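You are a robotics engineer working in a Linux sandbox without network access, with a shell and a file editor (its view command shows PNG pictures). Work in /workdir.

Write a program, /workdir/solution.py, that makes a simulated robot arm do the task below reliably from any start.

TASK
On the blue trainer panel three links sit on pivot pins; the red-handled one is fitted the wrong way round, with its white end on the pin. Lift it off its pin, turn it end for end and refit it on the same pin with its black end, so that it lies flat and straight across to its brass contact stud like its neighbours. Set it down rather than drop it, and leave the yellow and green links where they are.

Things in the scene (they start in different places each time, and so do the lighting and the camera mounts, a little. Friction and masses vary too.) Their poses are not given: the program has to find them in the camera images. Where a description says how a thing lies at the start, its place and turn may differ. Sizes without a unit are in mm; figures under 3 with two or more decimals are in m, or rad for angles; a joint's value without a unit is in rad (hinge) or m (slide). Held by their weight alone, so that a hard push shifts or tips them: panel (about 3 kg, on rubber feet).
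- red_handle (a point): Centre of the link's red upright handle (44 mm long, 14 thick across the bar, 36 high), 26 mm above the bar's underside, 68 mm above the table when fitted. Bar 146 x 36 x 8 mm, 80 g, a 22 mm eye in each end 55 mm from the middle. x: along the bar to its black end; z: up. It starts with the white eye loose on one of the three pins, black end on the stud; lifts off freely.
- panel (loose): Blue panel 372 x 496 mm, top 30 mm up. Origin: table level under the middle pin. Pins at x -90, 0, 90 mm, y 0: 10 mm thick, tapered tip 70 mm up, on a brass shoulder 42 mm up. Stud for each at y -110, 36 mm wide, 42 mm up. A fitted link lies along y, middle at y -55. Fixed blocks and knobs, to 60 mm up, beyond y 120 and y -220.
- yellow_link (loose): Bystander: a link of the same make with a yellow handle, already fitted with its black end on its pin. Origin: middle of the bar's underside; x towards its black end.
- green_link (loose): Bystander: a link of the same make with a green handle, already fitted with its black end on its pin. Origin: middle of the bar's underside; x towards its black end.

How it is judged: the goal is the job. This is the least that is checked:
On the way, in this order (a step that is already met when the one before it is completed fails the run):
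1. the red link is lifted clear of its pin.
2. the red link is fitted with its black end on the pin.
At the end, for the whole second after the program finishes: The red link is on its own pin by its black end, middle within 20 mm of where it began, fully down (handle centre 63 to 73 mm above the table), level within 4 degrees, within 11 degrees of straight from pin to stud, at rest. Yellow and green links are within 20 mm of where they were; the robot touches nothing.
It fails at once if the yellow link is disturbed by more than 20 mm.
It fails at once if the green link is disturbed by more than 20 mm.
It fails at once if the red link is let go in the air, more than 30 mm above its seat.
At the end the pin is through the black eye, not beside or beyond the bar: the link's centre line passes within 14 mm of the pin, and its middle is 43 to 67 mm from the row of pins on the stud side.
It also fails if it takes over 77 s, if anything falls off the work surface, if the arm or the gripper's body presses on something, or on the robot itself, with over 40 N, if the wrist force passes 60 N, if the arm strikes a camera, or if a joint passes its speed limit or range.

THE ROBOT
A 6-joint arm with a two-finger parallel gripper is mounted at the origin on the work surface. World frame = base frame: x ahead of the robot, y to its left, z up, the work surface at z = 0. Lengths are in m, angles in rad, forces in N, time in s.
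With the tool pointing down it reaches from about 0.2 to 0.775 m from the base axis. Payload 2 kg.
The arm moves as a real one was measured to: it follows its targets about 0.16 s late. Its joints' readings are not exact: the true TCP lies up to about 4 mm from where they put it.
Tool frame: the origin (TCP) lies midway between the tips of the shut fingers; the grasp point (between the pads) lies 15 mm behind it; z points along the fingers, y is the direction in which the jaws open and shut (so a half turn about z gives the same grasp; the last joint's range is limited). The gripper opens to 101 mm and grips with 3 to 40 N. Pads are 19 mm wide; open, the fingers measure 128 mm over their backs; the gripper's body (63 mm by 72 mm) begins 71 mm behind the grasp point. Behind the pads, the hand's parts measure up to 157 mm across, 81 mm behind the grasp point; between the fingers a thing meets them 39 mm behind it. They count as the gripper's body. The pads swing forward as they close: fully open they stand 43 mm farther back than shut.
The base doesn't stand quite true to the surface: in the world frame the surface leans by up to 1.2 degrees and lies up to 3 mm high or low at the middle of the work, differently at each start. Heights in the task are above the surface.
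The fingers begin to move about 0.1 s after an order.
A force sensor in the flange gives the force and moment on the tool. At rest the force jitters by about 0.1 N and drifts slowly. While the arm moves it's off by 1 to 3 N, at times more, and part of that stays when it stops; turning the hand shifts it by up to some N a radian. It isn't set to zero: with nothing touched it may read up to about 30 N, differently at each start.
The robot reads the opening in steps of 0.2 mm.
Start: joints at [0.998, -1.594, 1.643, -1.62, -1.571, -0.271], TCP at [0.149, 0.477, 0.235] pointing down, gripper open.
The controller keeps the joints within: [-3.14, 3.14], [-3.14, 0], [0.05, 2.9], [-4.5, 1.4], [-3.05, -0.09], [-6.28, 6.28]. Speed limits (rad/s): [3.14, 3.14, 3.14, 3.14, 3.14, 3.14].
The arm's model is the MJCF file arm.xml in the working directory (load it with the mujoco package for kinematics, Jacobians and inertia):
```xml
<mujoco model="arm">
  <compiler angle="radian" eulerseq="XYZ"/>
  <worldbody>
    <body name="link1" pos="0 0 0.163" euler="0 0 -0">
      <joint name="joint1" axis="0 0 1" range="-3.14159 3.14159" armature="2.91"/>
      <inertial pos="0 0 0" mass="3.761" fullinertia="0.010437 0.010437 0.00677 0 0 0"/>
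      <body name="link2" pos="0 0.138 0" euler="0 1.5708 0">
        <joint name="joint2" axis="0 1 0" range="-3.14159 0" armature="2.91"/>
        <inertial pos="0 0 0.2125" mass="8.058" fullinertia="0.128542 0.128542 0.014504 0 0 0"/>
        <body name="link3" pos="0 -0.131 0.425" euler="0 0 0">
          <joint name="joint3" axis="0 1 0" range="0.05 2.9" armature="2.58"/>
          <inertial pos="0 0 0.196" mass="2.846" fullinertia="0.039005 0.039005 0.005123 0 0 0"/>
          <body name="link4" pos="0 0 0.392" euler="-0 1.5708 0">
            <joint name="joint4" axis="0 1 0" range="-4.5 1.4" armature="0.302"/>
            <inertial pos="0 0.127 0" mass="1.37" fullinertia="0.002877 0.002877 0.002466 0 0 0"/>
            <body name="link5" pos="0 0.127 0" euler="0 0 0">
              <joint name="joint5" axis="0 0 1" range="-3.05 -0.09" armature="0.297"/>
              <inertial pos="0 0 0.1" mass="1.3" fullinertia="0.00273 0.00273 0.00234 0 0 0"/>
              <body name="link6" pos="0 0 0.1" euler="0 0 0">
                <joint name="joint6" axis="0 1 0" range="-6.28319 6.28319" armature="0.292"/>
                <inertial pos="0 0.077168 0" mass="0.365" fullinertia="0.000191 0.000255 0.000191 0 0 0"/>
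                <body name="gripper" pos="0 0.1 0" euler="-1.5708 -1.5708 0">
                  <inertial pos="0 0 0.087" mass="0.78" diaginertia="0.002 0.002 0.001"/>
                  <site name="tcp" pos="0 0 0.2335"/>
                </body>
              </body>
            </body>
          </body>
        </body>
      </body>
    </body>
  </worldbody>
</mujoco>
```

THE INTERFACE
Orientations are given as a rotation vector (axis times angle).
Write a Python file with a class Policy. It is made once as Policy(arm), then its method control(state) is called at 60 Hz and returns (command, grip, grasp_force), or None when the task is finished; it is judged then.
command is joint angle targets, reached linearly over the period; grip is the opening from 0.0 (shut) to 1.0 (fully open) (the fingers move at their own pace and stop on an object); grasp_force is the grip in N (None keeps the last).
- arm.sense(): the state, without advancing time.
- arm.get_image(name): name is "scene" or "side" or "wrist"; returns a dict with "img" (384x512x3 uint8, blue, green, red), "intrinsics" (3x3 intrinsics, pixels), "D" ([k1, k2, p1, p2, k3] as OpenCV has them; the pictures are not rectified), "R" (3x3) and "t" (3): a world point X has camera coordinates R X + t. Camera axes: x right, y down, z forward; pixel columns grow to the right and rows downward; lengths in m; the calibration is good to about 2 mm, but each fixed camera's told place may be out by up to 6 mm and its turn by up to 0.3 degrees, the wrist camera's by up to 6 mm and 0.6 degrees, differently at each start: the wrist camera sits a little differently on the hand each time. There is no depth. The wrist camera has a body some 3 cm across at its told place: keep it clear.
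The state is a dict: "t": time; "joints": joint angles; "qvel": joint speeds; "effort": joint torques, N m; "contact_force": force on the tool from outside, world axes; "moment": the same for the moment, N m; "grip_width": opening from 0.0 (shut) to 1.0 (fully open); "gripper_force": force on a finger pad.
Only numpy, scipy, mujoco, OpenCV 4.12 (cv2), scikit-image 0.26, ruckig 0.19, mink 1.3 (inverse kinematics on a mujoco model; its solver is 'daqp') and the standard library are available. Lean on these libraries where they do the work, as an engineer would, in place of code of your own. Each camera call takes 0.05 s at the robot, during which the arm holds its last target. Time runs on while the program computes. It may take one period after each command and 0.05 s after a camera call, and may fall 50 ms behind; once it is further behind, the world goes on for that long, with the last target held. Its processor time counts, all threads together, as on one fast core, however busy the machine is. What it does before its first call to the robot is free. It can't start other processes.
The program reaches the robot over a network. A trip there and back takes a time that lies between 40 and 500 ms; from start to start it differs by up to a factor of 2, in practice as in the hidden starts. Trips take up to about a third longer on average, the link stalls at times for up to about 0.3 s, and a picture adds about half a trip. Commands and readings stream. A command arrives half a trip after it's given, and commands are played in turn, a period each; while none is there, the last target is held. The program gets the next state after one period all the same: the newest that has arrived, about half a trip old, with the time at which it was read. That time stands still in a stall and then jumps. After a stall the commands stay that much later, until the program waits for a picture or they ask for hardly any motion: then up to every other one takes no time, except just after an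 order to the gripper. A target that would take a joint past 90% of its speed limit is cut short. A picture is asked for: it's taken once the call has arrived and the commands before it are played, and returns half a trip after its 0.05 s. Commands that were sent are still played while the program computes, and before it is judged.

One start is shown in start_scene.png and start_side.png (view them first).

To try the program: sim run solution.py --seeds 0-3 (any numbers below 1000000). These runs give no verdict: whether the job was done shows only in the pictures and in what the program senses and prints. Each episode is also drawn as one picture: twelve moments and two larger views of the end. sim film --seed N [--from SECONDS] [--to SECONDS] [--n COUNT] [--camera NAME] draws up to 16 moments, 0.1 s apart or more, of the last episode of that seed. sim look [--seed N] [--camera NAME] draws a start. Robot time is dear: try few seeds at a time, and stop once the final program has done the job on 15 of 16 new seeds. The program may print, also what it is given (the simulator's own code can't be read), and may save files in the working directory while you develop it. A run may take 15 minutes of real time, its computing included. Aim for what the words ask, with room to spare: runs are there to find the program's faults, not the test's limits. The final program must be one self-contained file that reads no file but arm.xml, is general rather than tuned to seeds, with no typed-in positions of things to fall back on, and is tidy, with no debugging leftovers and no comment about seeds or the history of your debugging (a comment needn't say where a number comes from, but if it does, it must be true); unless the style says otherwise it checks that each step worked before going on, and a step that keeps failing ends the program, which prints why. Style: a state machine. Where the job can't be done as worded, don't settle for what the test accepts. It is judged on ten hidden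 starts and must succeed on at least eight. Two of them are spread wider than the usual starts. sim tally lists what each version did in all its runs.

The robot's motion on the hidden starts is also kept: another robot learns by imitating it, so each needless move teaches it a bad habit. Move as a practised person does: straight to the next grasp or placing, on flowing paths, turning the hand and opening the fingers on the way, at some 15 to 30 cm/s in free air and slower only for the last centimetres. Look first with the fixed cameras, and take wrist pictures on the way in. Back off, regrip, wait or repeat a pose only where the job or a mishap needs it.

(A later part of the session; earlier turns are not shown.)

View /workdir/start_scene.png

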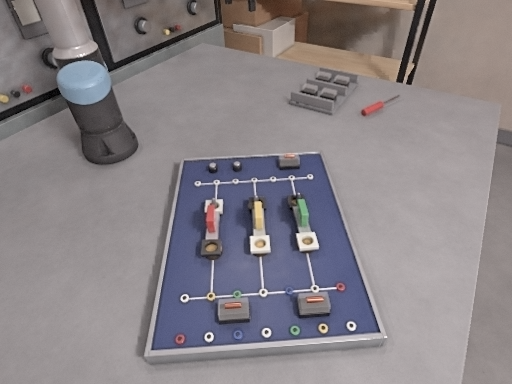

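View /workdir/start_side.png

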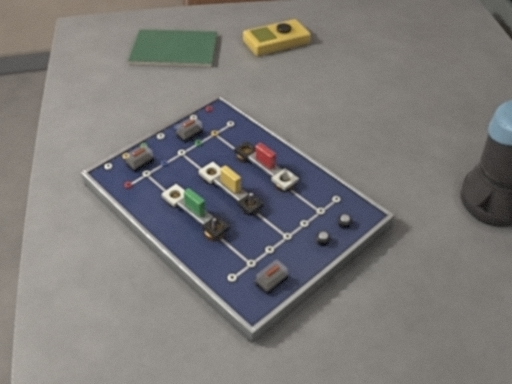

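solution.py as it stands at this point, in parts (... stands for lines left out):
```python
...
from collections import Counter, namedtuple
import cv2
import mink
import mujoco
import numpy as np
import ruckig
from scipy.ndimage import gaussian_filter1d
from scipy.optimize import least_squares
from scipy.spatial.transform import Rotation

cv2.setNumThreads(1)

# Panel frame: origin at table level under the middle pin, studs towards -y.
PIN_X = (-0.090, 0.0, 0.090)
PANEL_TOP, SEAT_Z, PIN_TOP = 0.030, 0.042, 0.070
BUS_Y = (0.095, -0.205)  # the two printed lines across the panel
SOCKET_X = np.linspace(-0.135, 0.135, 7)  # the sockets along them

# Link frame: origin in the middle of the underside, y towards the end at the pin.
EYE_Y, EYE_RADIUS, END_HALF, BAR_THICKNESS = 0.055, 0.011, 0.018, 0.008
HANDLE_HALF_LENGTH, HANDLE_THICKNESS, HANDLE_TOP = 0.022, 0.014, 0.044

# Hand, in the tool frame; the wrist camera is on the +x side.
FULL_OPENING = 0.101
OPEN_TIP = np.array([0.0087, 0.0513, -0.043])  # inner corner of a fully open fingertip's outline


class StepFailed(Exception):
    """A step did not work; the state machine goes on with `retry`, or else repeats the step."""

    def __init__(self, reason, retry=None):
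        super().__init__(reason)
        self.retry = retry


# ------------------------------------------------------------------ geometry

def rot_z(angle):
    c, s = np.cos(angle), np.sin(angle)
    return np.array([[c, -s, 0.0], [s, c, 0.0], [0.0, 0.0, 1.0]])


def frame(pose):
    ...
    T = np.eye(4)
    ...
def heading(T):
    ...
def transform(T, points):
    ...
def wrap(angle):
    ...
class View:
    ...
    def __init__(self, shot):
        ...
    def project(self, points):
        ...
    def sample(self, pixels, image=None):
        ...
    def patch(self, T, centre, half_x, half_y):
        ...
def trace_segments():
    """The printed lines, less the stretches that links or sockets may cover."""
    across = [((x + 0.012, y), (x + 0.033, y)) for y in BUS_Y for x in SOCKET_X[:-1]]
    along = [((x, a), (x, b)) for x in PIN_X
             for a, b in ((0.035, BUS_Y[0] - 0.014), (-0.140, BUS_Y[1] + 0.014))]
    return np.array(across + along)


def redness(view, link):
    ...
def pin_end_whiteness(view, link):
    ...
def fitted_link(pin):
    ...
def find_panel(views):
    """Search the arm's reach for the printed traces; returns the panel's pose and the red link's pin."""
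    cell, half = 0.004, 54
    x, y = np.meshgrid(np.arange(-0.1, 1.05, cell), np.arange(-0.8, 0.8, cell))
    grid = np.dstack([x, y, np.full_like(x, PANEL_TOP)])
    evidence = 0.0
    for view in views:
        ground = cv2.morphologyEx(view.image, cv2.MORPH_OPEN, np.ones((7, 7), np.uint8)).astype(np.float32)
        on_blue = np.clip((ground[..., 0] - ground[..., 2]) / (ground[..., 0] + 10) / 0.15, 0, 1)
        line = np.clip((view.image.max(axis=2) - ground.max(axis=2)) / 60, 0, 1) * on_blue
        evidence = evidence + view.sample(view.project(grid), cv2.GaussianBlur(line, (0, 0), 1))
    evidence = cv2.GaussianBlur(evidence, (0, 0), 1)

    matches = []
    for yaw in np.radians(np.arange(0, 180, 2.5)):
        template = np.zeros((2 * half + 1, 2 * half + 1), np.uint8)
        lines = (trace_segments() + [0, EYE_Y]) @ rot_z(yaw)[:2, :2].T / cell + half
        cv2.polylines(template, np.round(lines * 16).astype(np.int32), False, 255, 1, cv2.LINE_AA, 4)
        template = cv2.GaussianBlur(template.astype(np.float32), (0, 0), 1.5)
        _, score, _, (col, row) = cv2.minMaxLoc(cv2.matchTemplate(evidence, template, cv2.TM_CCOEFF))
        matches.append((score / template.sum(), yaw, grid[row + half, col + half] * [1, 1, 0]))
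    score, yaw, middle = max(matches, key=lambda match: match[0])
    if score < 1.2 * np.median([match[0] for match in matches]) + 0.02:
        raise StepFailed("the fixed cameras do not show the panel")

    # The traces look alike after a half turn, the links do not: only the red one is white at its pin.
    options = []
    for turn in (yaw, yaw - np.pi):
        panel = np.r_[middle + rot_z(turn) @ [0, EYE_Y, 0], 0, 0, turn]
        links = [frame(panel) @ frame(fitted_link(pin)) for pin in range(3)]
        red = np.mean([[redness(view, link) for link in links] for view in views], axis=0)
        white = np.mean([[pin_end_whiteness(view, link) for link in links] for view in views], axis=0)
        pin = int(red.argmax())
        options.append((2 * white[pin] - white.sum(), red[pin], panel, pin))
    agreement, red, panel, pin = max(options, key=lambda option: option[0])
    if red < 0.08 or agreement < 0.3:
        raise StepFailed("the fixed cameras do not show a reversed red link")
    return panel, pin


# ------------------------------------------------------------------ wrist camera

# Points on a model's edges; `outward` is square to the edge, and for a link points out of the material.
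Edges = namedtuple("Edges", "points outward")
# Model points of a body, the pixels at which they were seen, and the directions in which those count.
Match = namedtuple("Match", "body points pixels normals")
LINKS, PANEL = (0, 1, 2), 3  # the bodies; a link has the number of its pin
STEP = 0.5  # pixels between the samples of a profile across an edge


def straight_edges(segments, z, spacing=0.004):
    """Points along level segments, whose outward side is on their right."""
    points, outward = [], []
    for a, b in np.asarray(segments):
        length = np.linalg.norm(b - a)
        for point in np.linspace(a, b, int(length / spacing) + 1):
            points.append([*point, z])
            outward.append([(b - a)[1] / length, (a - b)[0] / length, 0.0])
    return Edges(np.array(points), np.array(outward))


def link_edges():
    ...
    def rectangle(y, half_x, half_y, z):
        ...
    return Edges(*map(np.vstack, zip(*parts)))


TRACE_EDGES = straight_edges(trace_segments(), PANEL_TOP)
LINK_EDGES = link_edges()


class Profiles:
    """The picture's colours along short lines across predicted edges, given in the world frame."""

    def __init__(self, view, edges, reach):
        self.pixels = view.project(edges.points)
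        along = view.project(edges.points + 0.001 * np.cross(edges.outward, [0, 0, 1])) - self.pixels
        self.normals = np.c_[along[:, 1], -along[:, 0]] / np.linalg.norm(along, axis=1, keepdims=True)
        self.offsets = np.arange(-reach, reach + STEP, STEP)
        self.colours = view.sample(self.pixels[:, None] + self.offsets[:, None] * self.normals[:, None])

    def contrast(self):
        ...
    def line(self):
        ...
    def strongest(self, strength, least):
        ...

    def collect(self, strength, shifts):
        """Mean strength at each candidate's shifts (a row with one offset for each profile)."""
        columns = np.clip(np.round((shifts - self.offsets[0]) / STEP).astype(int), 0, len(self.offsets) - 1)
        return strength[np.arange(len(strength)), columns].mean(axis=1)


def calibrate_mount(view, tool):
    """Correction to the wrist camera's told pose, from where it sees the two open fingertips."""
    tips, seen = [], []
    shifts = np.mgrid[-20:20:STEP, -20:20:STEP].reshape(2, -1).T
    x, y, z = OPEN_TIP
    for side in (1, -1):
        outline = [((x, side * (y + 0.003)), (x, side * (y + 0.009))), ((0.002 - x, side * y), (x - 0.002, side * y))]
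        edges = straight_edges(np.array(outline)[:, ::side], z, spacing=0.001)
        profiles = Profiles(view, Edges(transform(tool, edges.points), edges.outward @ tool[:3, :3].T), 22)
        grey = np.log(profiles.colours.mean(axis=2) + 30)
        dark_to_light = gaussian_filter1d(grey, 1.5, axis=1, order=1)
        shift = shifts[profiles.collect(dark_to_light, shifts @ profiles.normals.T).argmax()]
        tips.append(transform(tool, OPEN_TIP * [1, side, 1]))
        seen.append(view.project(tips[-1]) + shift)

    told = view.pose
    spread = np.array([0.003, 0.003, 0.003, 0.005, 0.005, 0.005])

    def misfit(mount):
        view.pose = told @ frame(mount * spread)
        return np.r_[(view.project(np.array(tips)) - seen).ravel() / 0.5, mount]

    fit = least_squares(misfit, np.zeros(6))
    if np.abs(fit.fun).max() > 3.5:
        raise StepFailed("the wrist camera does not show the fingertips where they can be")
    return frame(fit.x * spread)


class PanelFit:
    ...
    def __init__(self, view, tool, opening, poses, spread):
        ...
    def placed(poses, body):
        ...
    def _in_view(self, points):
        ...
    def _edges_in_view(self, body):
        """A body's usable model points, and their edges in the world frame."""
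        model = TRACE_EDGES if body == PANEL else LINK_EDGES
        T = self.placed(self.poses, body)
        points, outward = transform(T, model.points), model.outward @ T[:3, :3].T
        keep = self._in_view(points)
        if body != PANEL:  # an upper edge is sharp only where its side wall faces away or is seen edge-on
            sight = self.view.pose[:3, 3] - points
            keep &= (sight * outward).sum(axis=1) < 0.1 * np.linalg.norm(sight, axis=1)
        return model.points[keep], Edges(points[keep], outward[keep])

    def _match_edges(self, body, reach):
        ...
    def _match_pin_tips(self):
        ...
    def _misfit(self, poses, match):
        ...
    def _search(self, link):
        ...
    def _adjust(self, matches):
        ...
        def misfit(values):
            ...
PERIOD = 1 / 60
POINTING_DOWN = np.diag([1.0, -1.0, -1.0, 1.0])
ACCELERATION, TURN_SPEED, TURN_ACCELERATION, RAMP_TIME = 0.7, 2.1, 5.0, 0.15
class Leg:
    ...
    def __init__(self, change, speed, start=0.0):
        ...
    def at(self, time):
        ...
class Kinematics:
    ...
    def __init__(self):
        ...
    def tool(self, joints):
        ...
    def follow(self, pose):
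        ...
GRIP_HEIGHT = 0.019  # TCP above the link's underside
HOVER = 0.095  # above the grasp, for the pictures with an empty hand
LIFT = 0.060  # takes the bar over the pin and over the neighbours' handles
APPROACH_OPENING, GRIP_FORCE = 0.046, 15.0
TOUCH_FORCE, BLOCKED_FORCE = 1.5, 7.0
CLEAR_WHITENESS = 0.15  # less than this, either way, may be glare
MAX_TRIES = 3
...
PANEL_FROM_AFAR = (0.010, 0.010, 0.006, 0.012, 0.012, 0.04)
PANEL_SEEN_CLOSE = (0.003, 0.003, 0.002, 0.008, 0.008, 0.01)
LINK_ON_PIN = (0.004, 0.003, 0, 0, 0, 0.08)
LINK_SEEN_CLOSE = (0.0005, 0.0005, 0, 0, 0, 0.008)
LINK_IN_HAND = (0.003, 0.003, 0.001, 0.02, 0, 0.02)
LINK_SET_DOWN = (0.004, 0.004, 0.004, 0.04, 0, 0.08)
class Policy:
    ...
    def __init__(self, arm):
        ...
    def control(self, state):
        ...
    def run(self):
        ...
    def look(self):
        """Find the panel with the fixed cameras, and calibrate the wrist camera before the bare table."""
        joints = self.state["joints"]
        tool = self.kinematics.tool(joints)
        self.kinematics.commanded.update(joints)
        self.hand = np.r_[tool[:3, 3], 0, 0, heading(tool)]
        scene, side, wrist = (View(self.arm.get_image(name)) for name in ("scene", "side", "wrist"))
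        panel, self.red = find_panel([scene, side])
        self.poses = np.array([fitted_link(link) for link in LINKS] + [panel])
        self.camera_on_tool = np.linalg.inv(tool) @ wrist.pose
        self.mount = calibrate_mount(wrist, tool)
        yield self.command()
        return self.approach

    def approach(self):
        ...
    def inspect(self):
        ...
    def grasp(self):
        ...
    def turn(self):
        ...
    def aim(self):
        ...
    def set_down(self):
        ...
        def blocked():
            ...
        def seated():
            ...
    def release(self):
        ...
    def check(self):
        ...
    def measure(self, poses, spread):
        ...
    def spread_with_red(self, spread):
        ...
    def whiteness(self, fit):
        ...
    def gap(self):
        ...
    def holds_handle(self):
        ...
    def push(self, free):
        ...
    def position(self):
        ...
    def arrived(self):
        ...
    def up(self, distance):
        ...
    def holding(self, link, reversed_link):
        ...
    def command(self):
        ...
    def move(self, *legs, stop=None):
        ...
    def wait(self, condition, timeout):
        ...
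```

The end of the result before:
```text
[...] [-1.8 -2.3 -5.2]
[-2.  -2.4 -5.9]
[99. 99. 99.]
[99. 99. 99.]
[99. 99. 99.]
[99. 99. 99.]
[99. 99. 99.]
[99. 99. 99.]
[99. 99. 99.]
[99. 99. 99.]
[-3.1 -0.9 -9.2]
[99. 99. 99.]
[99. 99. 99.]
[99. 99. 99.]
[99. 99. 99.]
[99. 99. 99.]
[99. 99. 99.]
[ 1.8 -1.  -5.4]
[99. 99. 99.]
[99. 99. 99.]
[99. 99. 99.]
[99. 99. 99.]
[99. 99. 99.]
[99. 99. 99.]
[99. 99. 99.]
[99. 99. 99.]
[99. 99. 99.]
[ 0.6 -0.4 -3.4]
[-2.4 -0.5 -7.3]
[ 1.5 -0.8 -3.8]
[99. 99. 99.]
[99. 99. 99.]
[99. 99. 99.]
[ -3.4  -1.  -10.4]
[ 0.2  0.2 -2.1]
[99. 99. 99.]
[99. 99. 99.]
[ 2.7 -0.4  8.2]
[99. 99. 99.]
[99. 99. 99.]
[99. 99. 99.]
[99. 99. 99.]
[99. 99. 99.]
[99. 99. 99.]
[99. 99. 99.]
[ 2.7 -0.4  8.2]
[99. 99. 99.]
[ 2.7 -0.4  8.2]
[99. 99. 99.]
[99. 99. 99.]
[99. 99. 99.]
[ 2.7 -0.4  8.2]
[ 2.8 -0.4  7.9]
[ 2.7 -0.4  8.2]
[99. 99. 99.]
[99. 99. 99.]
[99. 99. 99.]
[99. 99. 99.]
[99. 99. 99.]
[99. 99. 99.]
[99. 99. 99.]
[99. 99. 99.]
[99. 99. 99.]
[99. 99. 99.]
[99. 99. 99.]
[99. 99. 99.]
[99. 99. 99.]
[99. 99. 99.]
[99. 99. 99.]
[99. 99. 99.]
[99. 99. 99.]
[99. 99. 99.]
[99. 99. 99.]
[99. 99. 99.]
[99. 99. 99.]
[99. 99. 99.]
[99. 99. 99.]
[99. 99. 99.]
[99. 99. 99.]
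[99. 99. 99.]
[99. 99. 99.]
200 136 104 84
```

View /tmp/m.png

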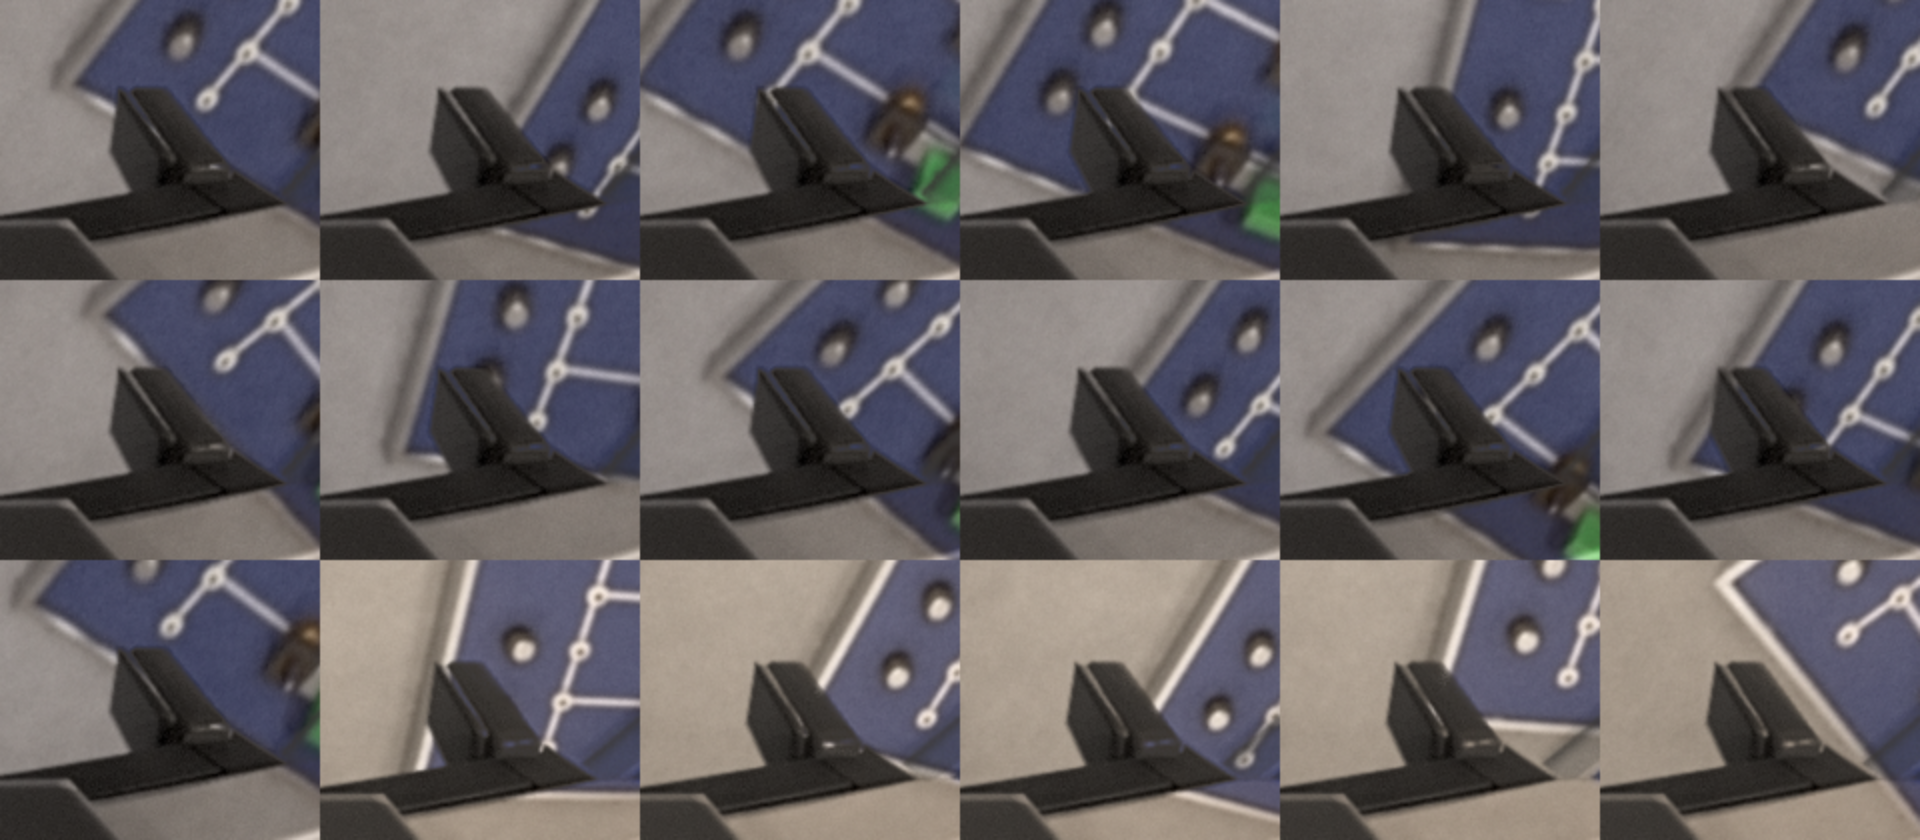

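```bash
cd /workdir; python - <<'E'
s=open('solution.py').read()
a=s.index("def calibrate_mount");b=s.index("    told = view.pose")
s=s[:a]+'''def find_fingertip(view, tool, side):
    """How many pixels an open fingertip lies from where the camera's told pose puts it."""
    x, y, z = OPEN_TIP
    outline = np.array([((x, y + 0.003), (x, y + 0.009)), ((0.002 - x, y), (x - 0.002, y))]) * [1, side]
    edges = straight_edges(outline[:, ::side], z, spacing=0.001)
    profiles = Profiles(view, Edges(transform(tool, edges.points), edges.outward @ tool[:3, :3].T), 24)
    shifts = np.mgrid[-18:18:STEP, -18:18:STEP].reshape(2, -1).T

    # In blue both table and panel are lighter than the finger; capping it keeps white markings from counting.
    blue = profiles.colours[..., 0]
    table = np.median(view.image[:len(view.image) // 2, :, 0])
    for shade, reach in ((np.minimum(blue, 0.6 * table), 1.5), (blue, 0.0)):
        dark_to_light = gaussian_filter1d(np.log(shade + 30), 1.5, axis=1, order=1)
        best = shifts[profiles.collect(dark_to_light, shifts @ profiles.normals.T).argmax()]
        shifts = shifts[np.abs(shifts - best).max(axis=1) <= reach]
    return shifts[0]


def calibrate_mount(view, tool):
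    """Correction to the wrist camera's told pose, from where it sees the two open fingertips."""
    tips = transform(tool, OPEN_TIP * [[1, 1, 1], [1, -1, 1]])
    seen = view.project(tips) + [find_fingertip(view, tool, side) for side in (1, -1)]
'''+s[b:]
s=s.replace("view.project(np.array(tips))","view.project(tips)")
s=s.replace('''        raise StepFailed("the wrist camera does not show the fingertips where they can be")
''','''        print("The fingertips are not seen clearly; using the wrist camera's told pose.")
        return np.eye(4)
''')
s=s.replace("calibrate the wrist camera before the bare table","calibrate the wrist camera's mount")
open('solution.py','w').write(s)
E
python dev/t3.py | tail -30
```

```text
[ 0.9 -4.   0.1]
The fingertips are not seen clearly; using the wrist camera's told pose.
[ 0.9 -4.   0.1]
[ 6.4  9.  -2.2]
[ 6.5  9.3 -2.5]
[ 6.1  9.  -1.5]
[ 6.1  9.  -1.5]
[ 6.1  9.  -1.5]
[ 6.1  9.  -1.5]
[ 6.5  9.3 -2.5]
[ 6.1  9.  -1.5]
[ 6.5  9.3 -2.5]
[ 6.5  9.1 -2.5]
[ 6.1  9.  -1.5]
[ 6.1  9.  -1.5]
[ 6.5  9.3 -2.5]
[ 6.5  8.9 -2.5]
The fingertips are not seen clearly; using the wrist camera's told pose.
[-2.   1.1 -2.5]
[ 6.1  9.4 -1.5]
[ 6.5  9.2 -2.5]
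[ 6.1  9.4 -1.5]
[ 6.5  9.1 -2.5]
[ 6.1  9.  -1.5]
[ 6.5  9.3 -2.5]
[ 6.5  9.3 -2.5]
[ 6.1  9.  -1.5]
[ 6.1  9.  -1.5]
[ 6.5  9.2 -2.5]
200 171 163 0
```

```bash
cd /workdir; cat > dev/t4.py <<'E'
import sys;sys.path.insert(0,'.')
from solution import *
import pickle,glob
fk=Kinematics().tool;ims=[]
for f in sorted(glob.glob('dev/p_*.pkl')):
    d=pickle.load(open(f,'rb'));T=fk(d['state']['joints']);v=View(d['wrist']);row=[]
    for side in (-1,1):
        sh=find_fingertip(v,T,side);p=v.project(transform(T,OPEN_TIP*[1,side,1]));print(sh,np.median(v.image[:192,:,0]),end=' ')
        x0,y0=(p-[40,25]).astype(int);im=cv2.resize(v.image[y0:y0+80,x0:x0+80],None,fx=5,fy=5,interpolation=cv2.INTER_CUBIC)
        cv2.circle(im,tuple(((p+sh-[x0,y0]+.5)*5).astype(int)),3,(0,0,255),-1);row.append(im);print(np.median(v.image[y0+45:y0+55,x0+40+side*15-4:x0+40+side*15+4,0]),end=' ')
    print();ims.append(np.hstack(row))
cv2.imwrite('/tmp/m.png',np.vstack([np.hstack(ims[i:i+2]) for i in range(0,8,2)]))
E
python dev/t4.py
```

View /tmp/m.png

```text
[-3.5  3.5] 121.0 48.0 [1.5 2.5] 121.0 39.5 
[2.  8.5] 126.0 48.0 [0.  9.5] 126.0 51.0 
[1.5 9.5] 123.0 38.0 [4.  8.5] 123.0 47.0 
[-9.5  7.5] 130.0 46.0 [-8.5  6. ] 130.0 48.0 
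[ 1.5 -3.5] 127.0 43.0 [14.5 -5. ] 127.0 43.5 
[-0.5  6. ] 116.0 35.0 [6.5 5. ] 116.0 57.0 
[ 2. -9.] 126.0 33.0 [ 2. -8.] 126.0 57.0 
[-6.   3.5] 126.0 55.0 [-2.5  2.5] 126.0 38.0
```

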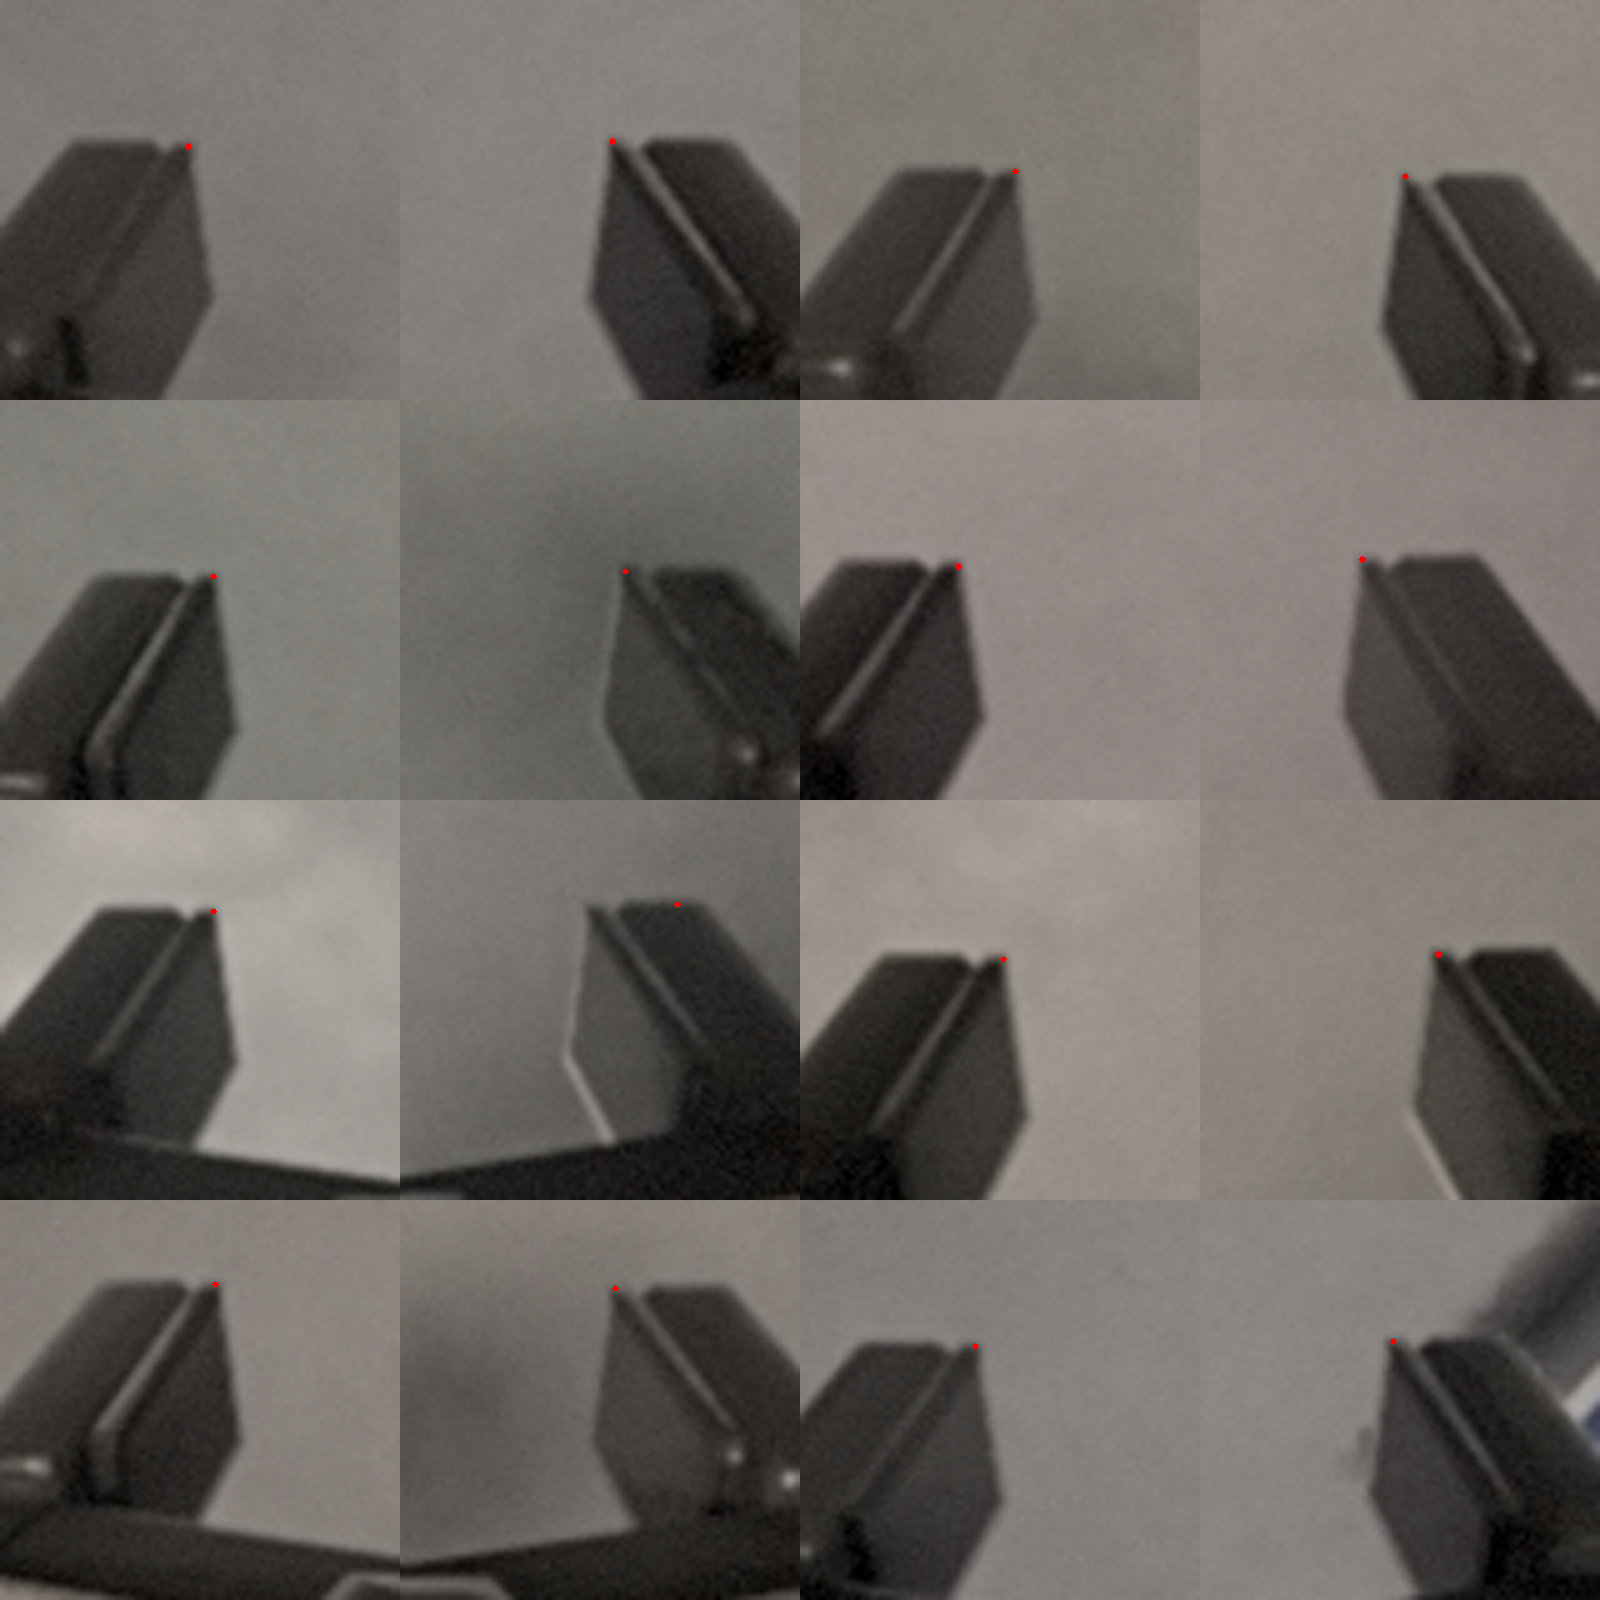

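```bash
cd /workdir; python - <<'E'
s=open('solution.py').read()
def rep(a,b):
    global s
    assert s.count(a)==1,a
    s=s.replace(a,b)
rep('''# Points on a model's edges; `outward` is square to the edge, and for a link points out of the material.
Edges = namedtuple("Edges", "points outward")''','''# Points on a model's edges and the edges' directions there; seen from above, the material is on the left.
Edges = namedtuple("Edges", "points along")''')
a=s.index("def straight_edges");b=s.index("class Profiles")
s=s[:a]+'''def straight_edges(segments, spacing=0.004):
    """Points along straight segments, each given by its two ends."""
    points, along = [], []
    for a, b in segments:
        length = np.linalg.norm(b - a)
        count = int(length / spacing) + 1
        points.extend(np.linspace(a, b, count))
        along.extend([(b - a) / length] * count)
    return Edges(np.array(points), np.array(along))


def link_edges():
    """The upper edges of a link's two ends, of its eyes and of its handle."""
    def rectangle(y, half_x, half_y, z):
        corners = np.array([[-1, -1, 0], [1, -1, 0], [1, 1, 0], [-1, 1, 0]]) * [half_x, half_y, 0] + [0, y, z]
        sides = zip(corners, np.roll(corners, -1, axis=0))
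        return straight_edges([(a + 0.12 * (b - a), b + 0.12 * (a - b)) for a, b in sides])

    angles = np.linspace(0, 2 * np.pi, 20, endpoint=False)
    radial = np.c_[np.cos(angles), np.sin(angles), np.zeros_like(angles)]
    parts = [rectangle(0.0, HANDLE_THICKNESS / 2, HANDLE_HALF_LENGTH, HANDLE_TOP)]
    for y in (EYE_Y, -EYE_Y):
        parts.append(rectangle(y, END_HALF, END_HALF, BAR_THICKNESS))
        parts.append(Edges(EYE_RADIUS * radial + [0, y, BAR_THICKNESS], np.cross(radial, UP)))
    return Edges(*map(np.vstack, zip(*parts)))


TRACE_EDGES = straight_edges(trace_segments())
LINK_EDGES = link_edges()


'''+s[b:]
rep("0.001 * np.cross(edges.outward, [0, 0, 1]))","0.001 * edges.along)")
rep("np.c_[along[:, 1], -along[:, 0]] /","np.c_[-along[:, 1], along[:, 0]] /")
rep("points, outward = transform(T, model.points), model.outward @ T[:3, :3].T","points, along = transform(T, model.points), model.along @ T[:3, :3].T")
rep("(sight * outward).sum","(sight * np.cross(along, UP)).sum")
rep("Edges(points[keep], outward[keep])","Edges(points[keep], along[keep])")
rep("((x + 0.012, y), (x + 0.033, y))","((x + 0.012, y, PANEL_TOP), (x + 0.033, y, PANEL_TOP))")
rep("((x, a), (x, b)) for x","((x, a, PANEL_TOP), (x, b, PANEL_TOP)) for x")
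rep("(trace_segments() + [0, EYE_Y])","(trace_segments()[..., :2] + [0, EYE_Y])")
rep("def rot_z(angle):","UP = np.array([0.0, 0.0, 1.0])\n\n\ndef rot_z(angle):")
rep("from scipy.spatial.transform import Rotation\n","")
rep("# inner corner of a fully open fingertip's outline\n","""# inner corner of a fully open fingertip's outline
FINGER_OUTLINE = OPEN_TIP + 0.001 * np.array([  # that finger's edges as the camera sees them
    [(0, 12.3, -2), (0, 12.3, -16)], [(0, 4, 0), (0, 10, 0)],
    [(-17, 0, 0), (-1, 0, 0)], [(-19, 0, -12), (-19, 0, -1)]])
""")
a=s.index("    x, y, z = OPEN_TIP\n");b=s.index("def calibrate_mount")
s=s[:a]+'''    outline = transform(tool, FINGER_OUTLINE[:, ::side] * [1, side, 1])
    profiles = Profiles(view, straight_edges(outline, spacing=0.001), 26)
    shifts = np.mgrid[-18:18:STEP, -18:18:STEP].reshape(2, -1).T

    # In blue, table and panel are both lighter than the finger. The score levels off,
    # so that matching the whole outline counts for more than meeting a white marking.
    dark_to_light = gaussian_filter1d(np.log(profiles.colours[..., 0] + 30), 2.0, axis=1, order=1)
    return shifts[profiles.collect(np.tanh(dark_to_light / 0.05), shifts @ profiles.normals.T).argmax()]


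'''+s[b:]
rep("[(0, 12.3, -2), (0, 12.3, -16)], [(0, 4, 0), (0, 10, 0)],\n    [(-17, 0, 0), (-1, 0, 0)], [(-19, 0, -12), (-19, 0, -1)]","[(0, 12.3, -16), (0, 12.3, -2)], [(0, 10, 0), (0, 4, 0)],\n    [(-1, 0, 0), (-17, 0, 0)], [(-19, 0, -1), (-19, 0, -12)]")
open('solution.py','w').write(s)
t=open('dev/t4.py').read()
t=t.replace("row.append(im);","[cv2.circle(im,tuple(((q+sh-[x0,y0]+.5)*5).astype(int)),1,(0,255,0),-1) for q in v.project(straight_edges(transform(T,FINGER_OUTLINE*[1,side,1]),.001).points)];row.append(im);")
open('dev/t4.py','w').write(t)
E
python dev/t3.py | tail -12;python dev/t4.py
```

View /tmp/m.png

```text
[-1.9  1.5 -2.2]
The fingertips are not seen clearly; using the wrist camera's told pose.
[-1.9  1.5 -2.2]
The fingertips are not seen clearly; using the wrist camera's told pose.
[-1.9  1.5 -2.2]
The fingertips are not seen clearly; using the wrist camera's told pose.
[-1.9  1.5 -2.2]
The fingertips are not seen clearly; using the wrist camera's told pose.
[-1.9  1.5 -2.2]
The fingertips are not seen clearly; using the wrist camera's told pose.
[-1.9  1.5 -2.2]
200 145 133 0
[-3.  3.] 121.0 48.0 [1. 2.] 121.0 39.5 
[1.5 8.5] 126.0 48.0 [-0.5 10.5] 126.0 51.0 
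[ 1.  10.5] 123.0 38.0 [4. 8.] 123.0 47.0 
[-9.5  7.5] 130.0 46.0 [-8.   6.5] 130.0 48.0 
[ 1.5 -3.5] 127.0 43.0 [-2.  -4.5] 127.0 43.5 
[-1.   6.5] 116.0 35.0 [6.5 5.5] 116.0 57.0 
[ 2. -8.] 126.0 33.0 [ 2. -8.] 126.0 57.0 
[-5.5  3.5] 126.0 55.0 [-2.5  4. ] 126.0 38.0
```

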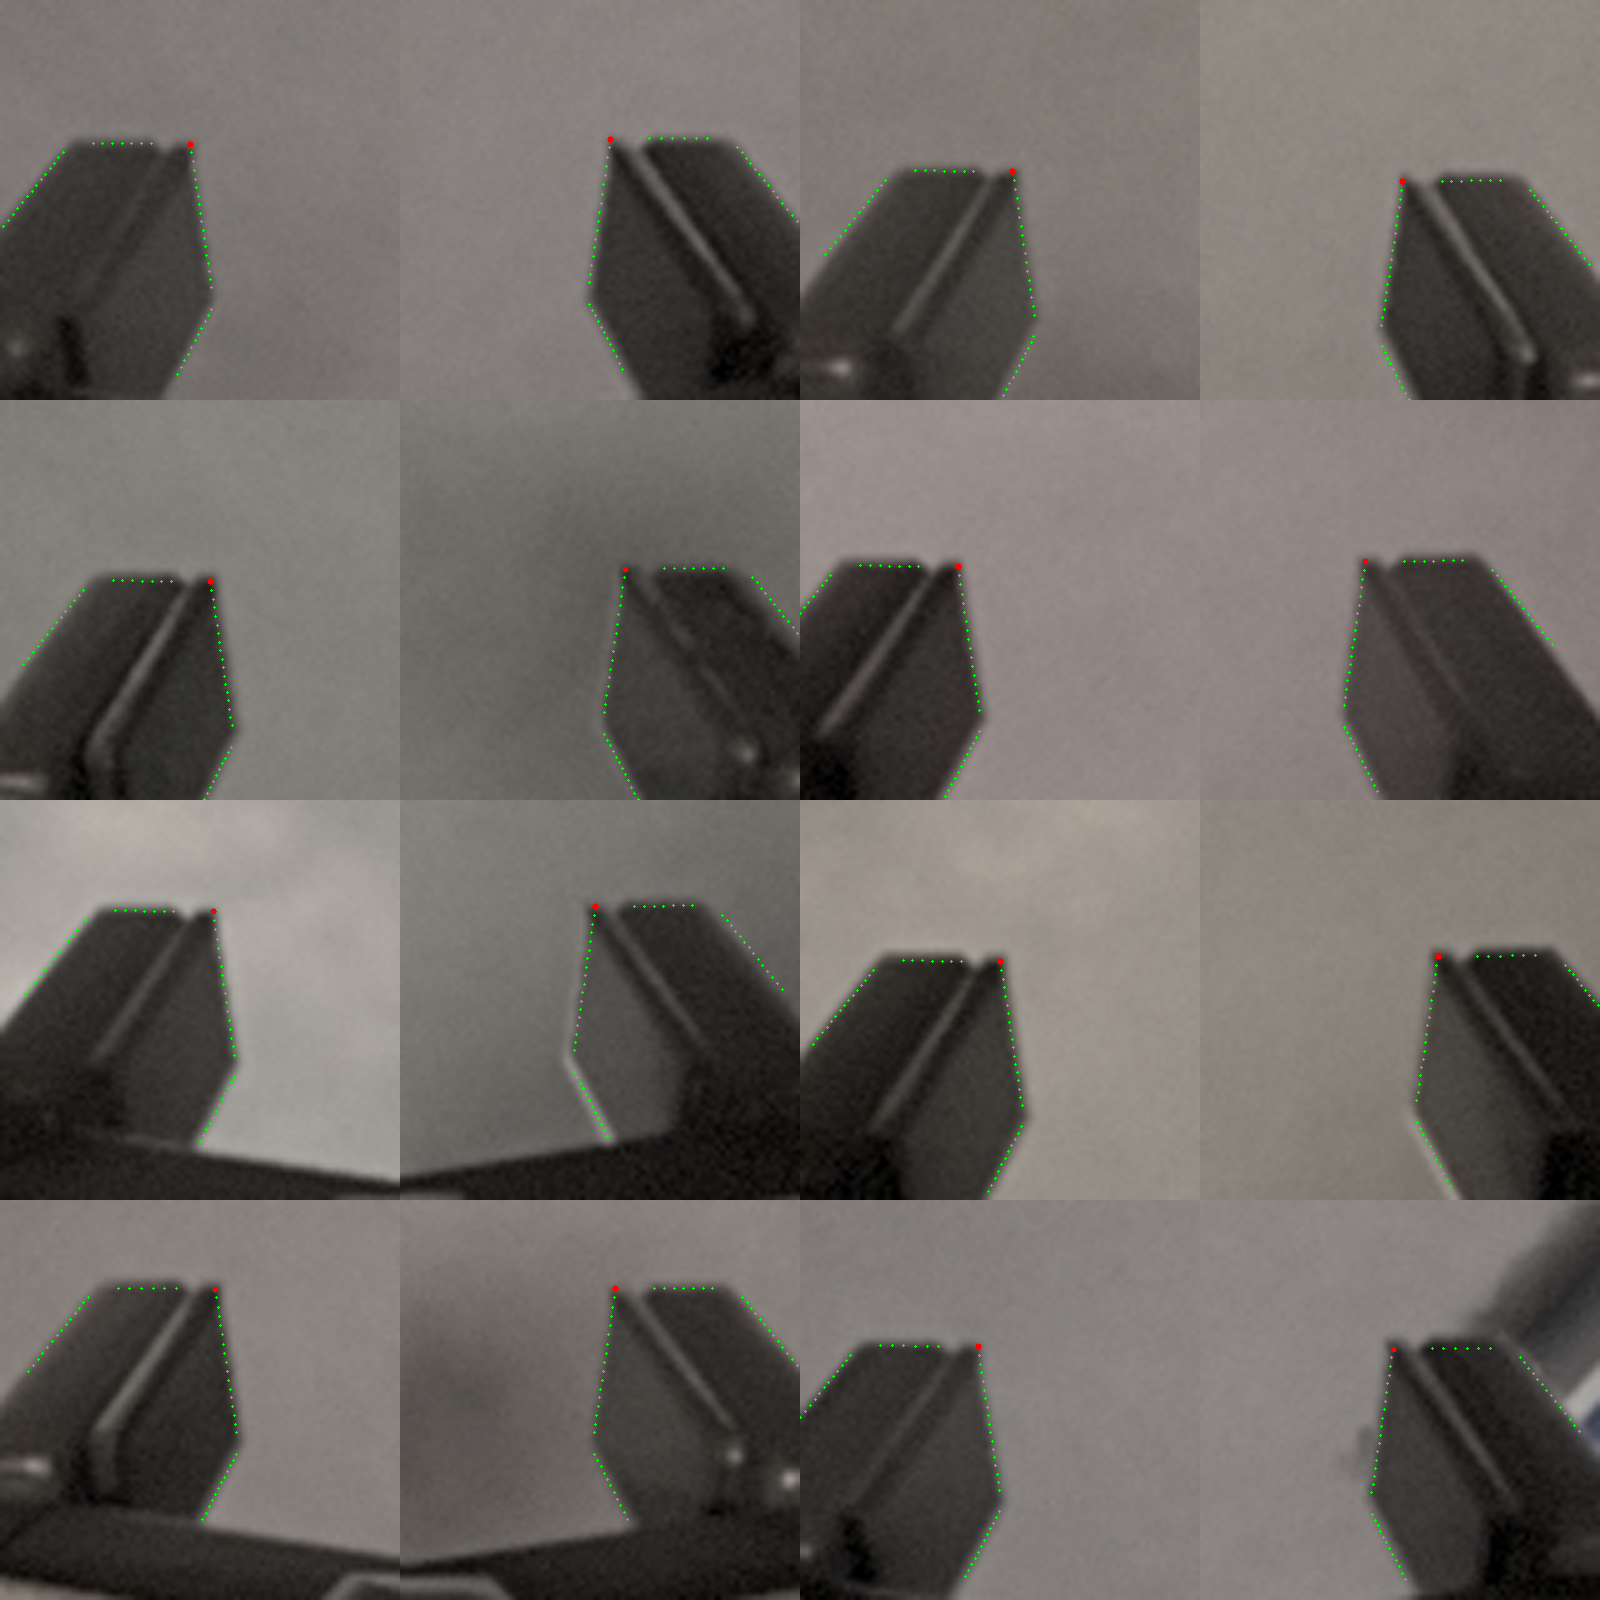

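```bash
cd /workdir; sed -i 's/^        c=dict(d/        B[:,:290]=bg\n        c=dict(d/' dev/t3.py; python dev/t3.py | grep -v finger | tail -30
```

View /tmp/m.png

```text
[ 1.2  4.  -2.2]
[ 1.2  4.  -2.2]
[ 1.2  4.  -2.2]
[ 1.1 -0.7 -3.2]
[ 1.5 -0.6 -4.7]
[-0.1 -1.6  2.6]
[ 1.  -0.3 -3. ]
[-0.1 -1.6  2.6]
[-0.1 -1.6  2.6]
200 11 9 0
```

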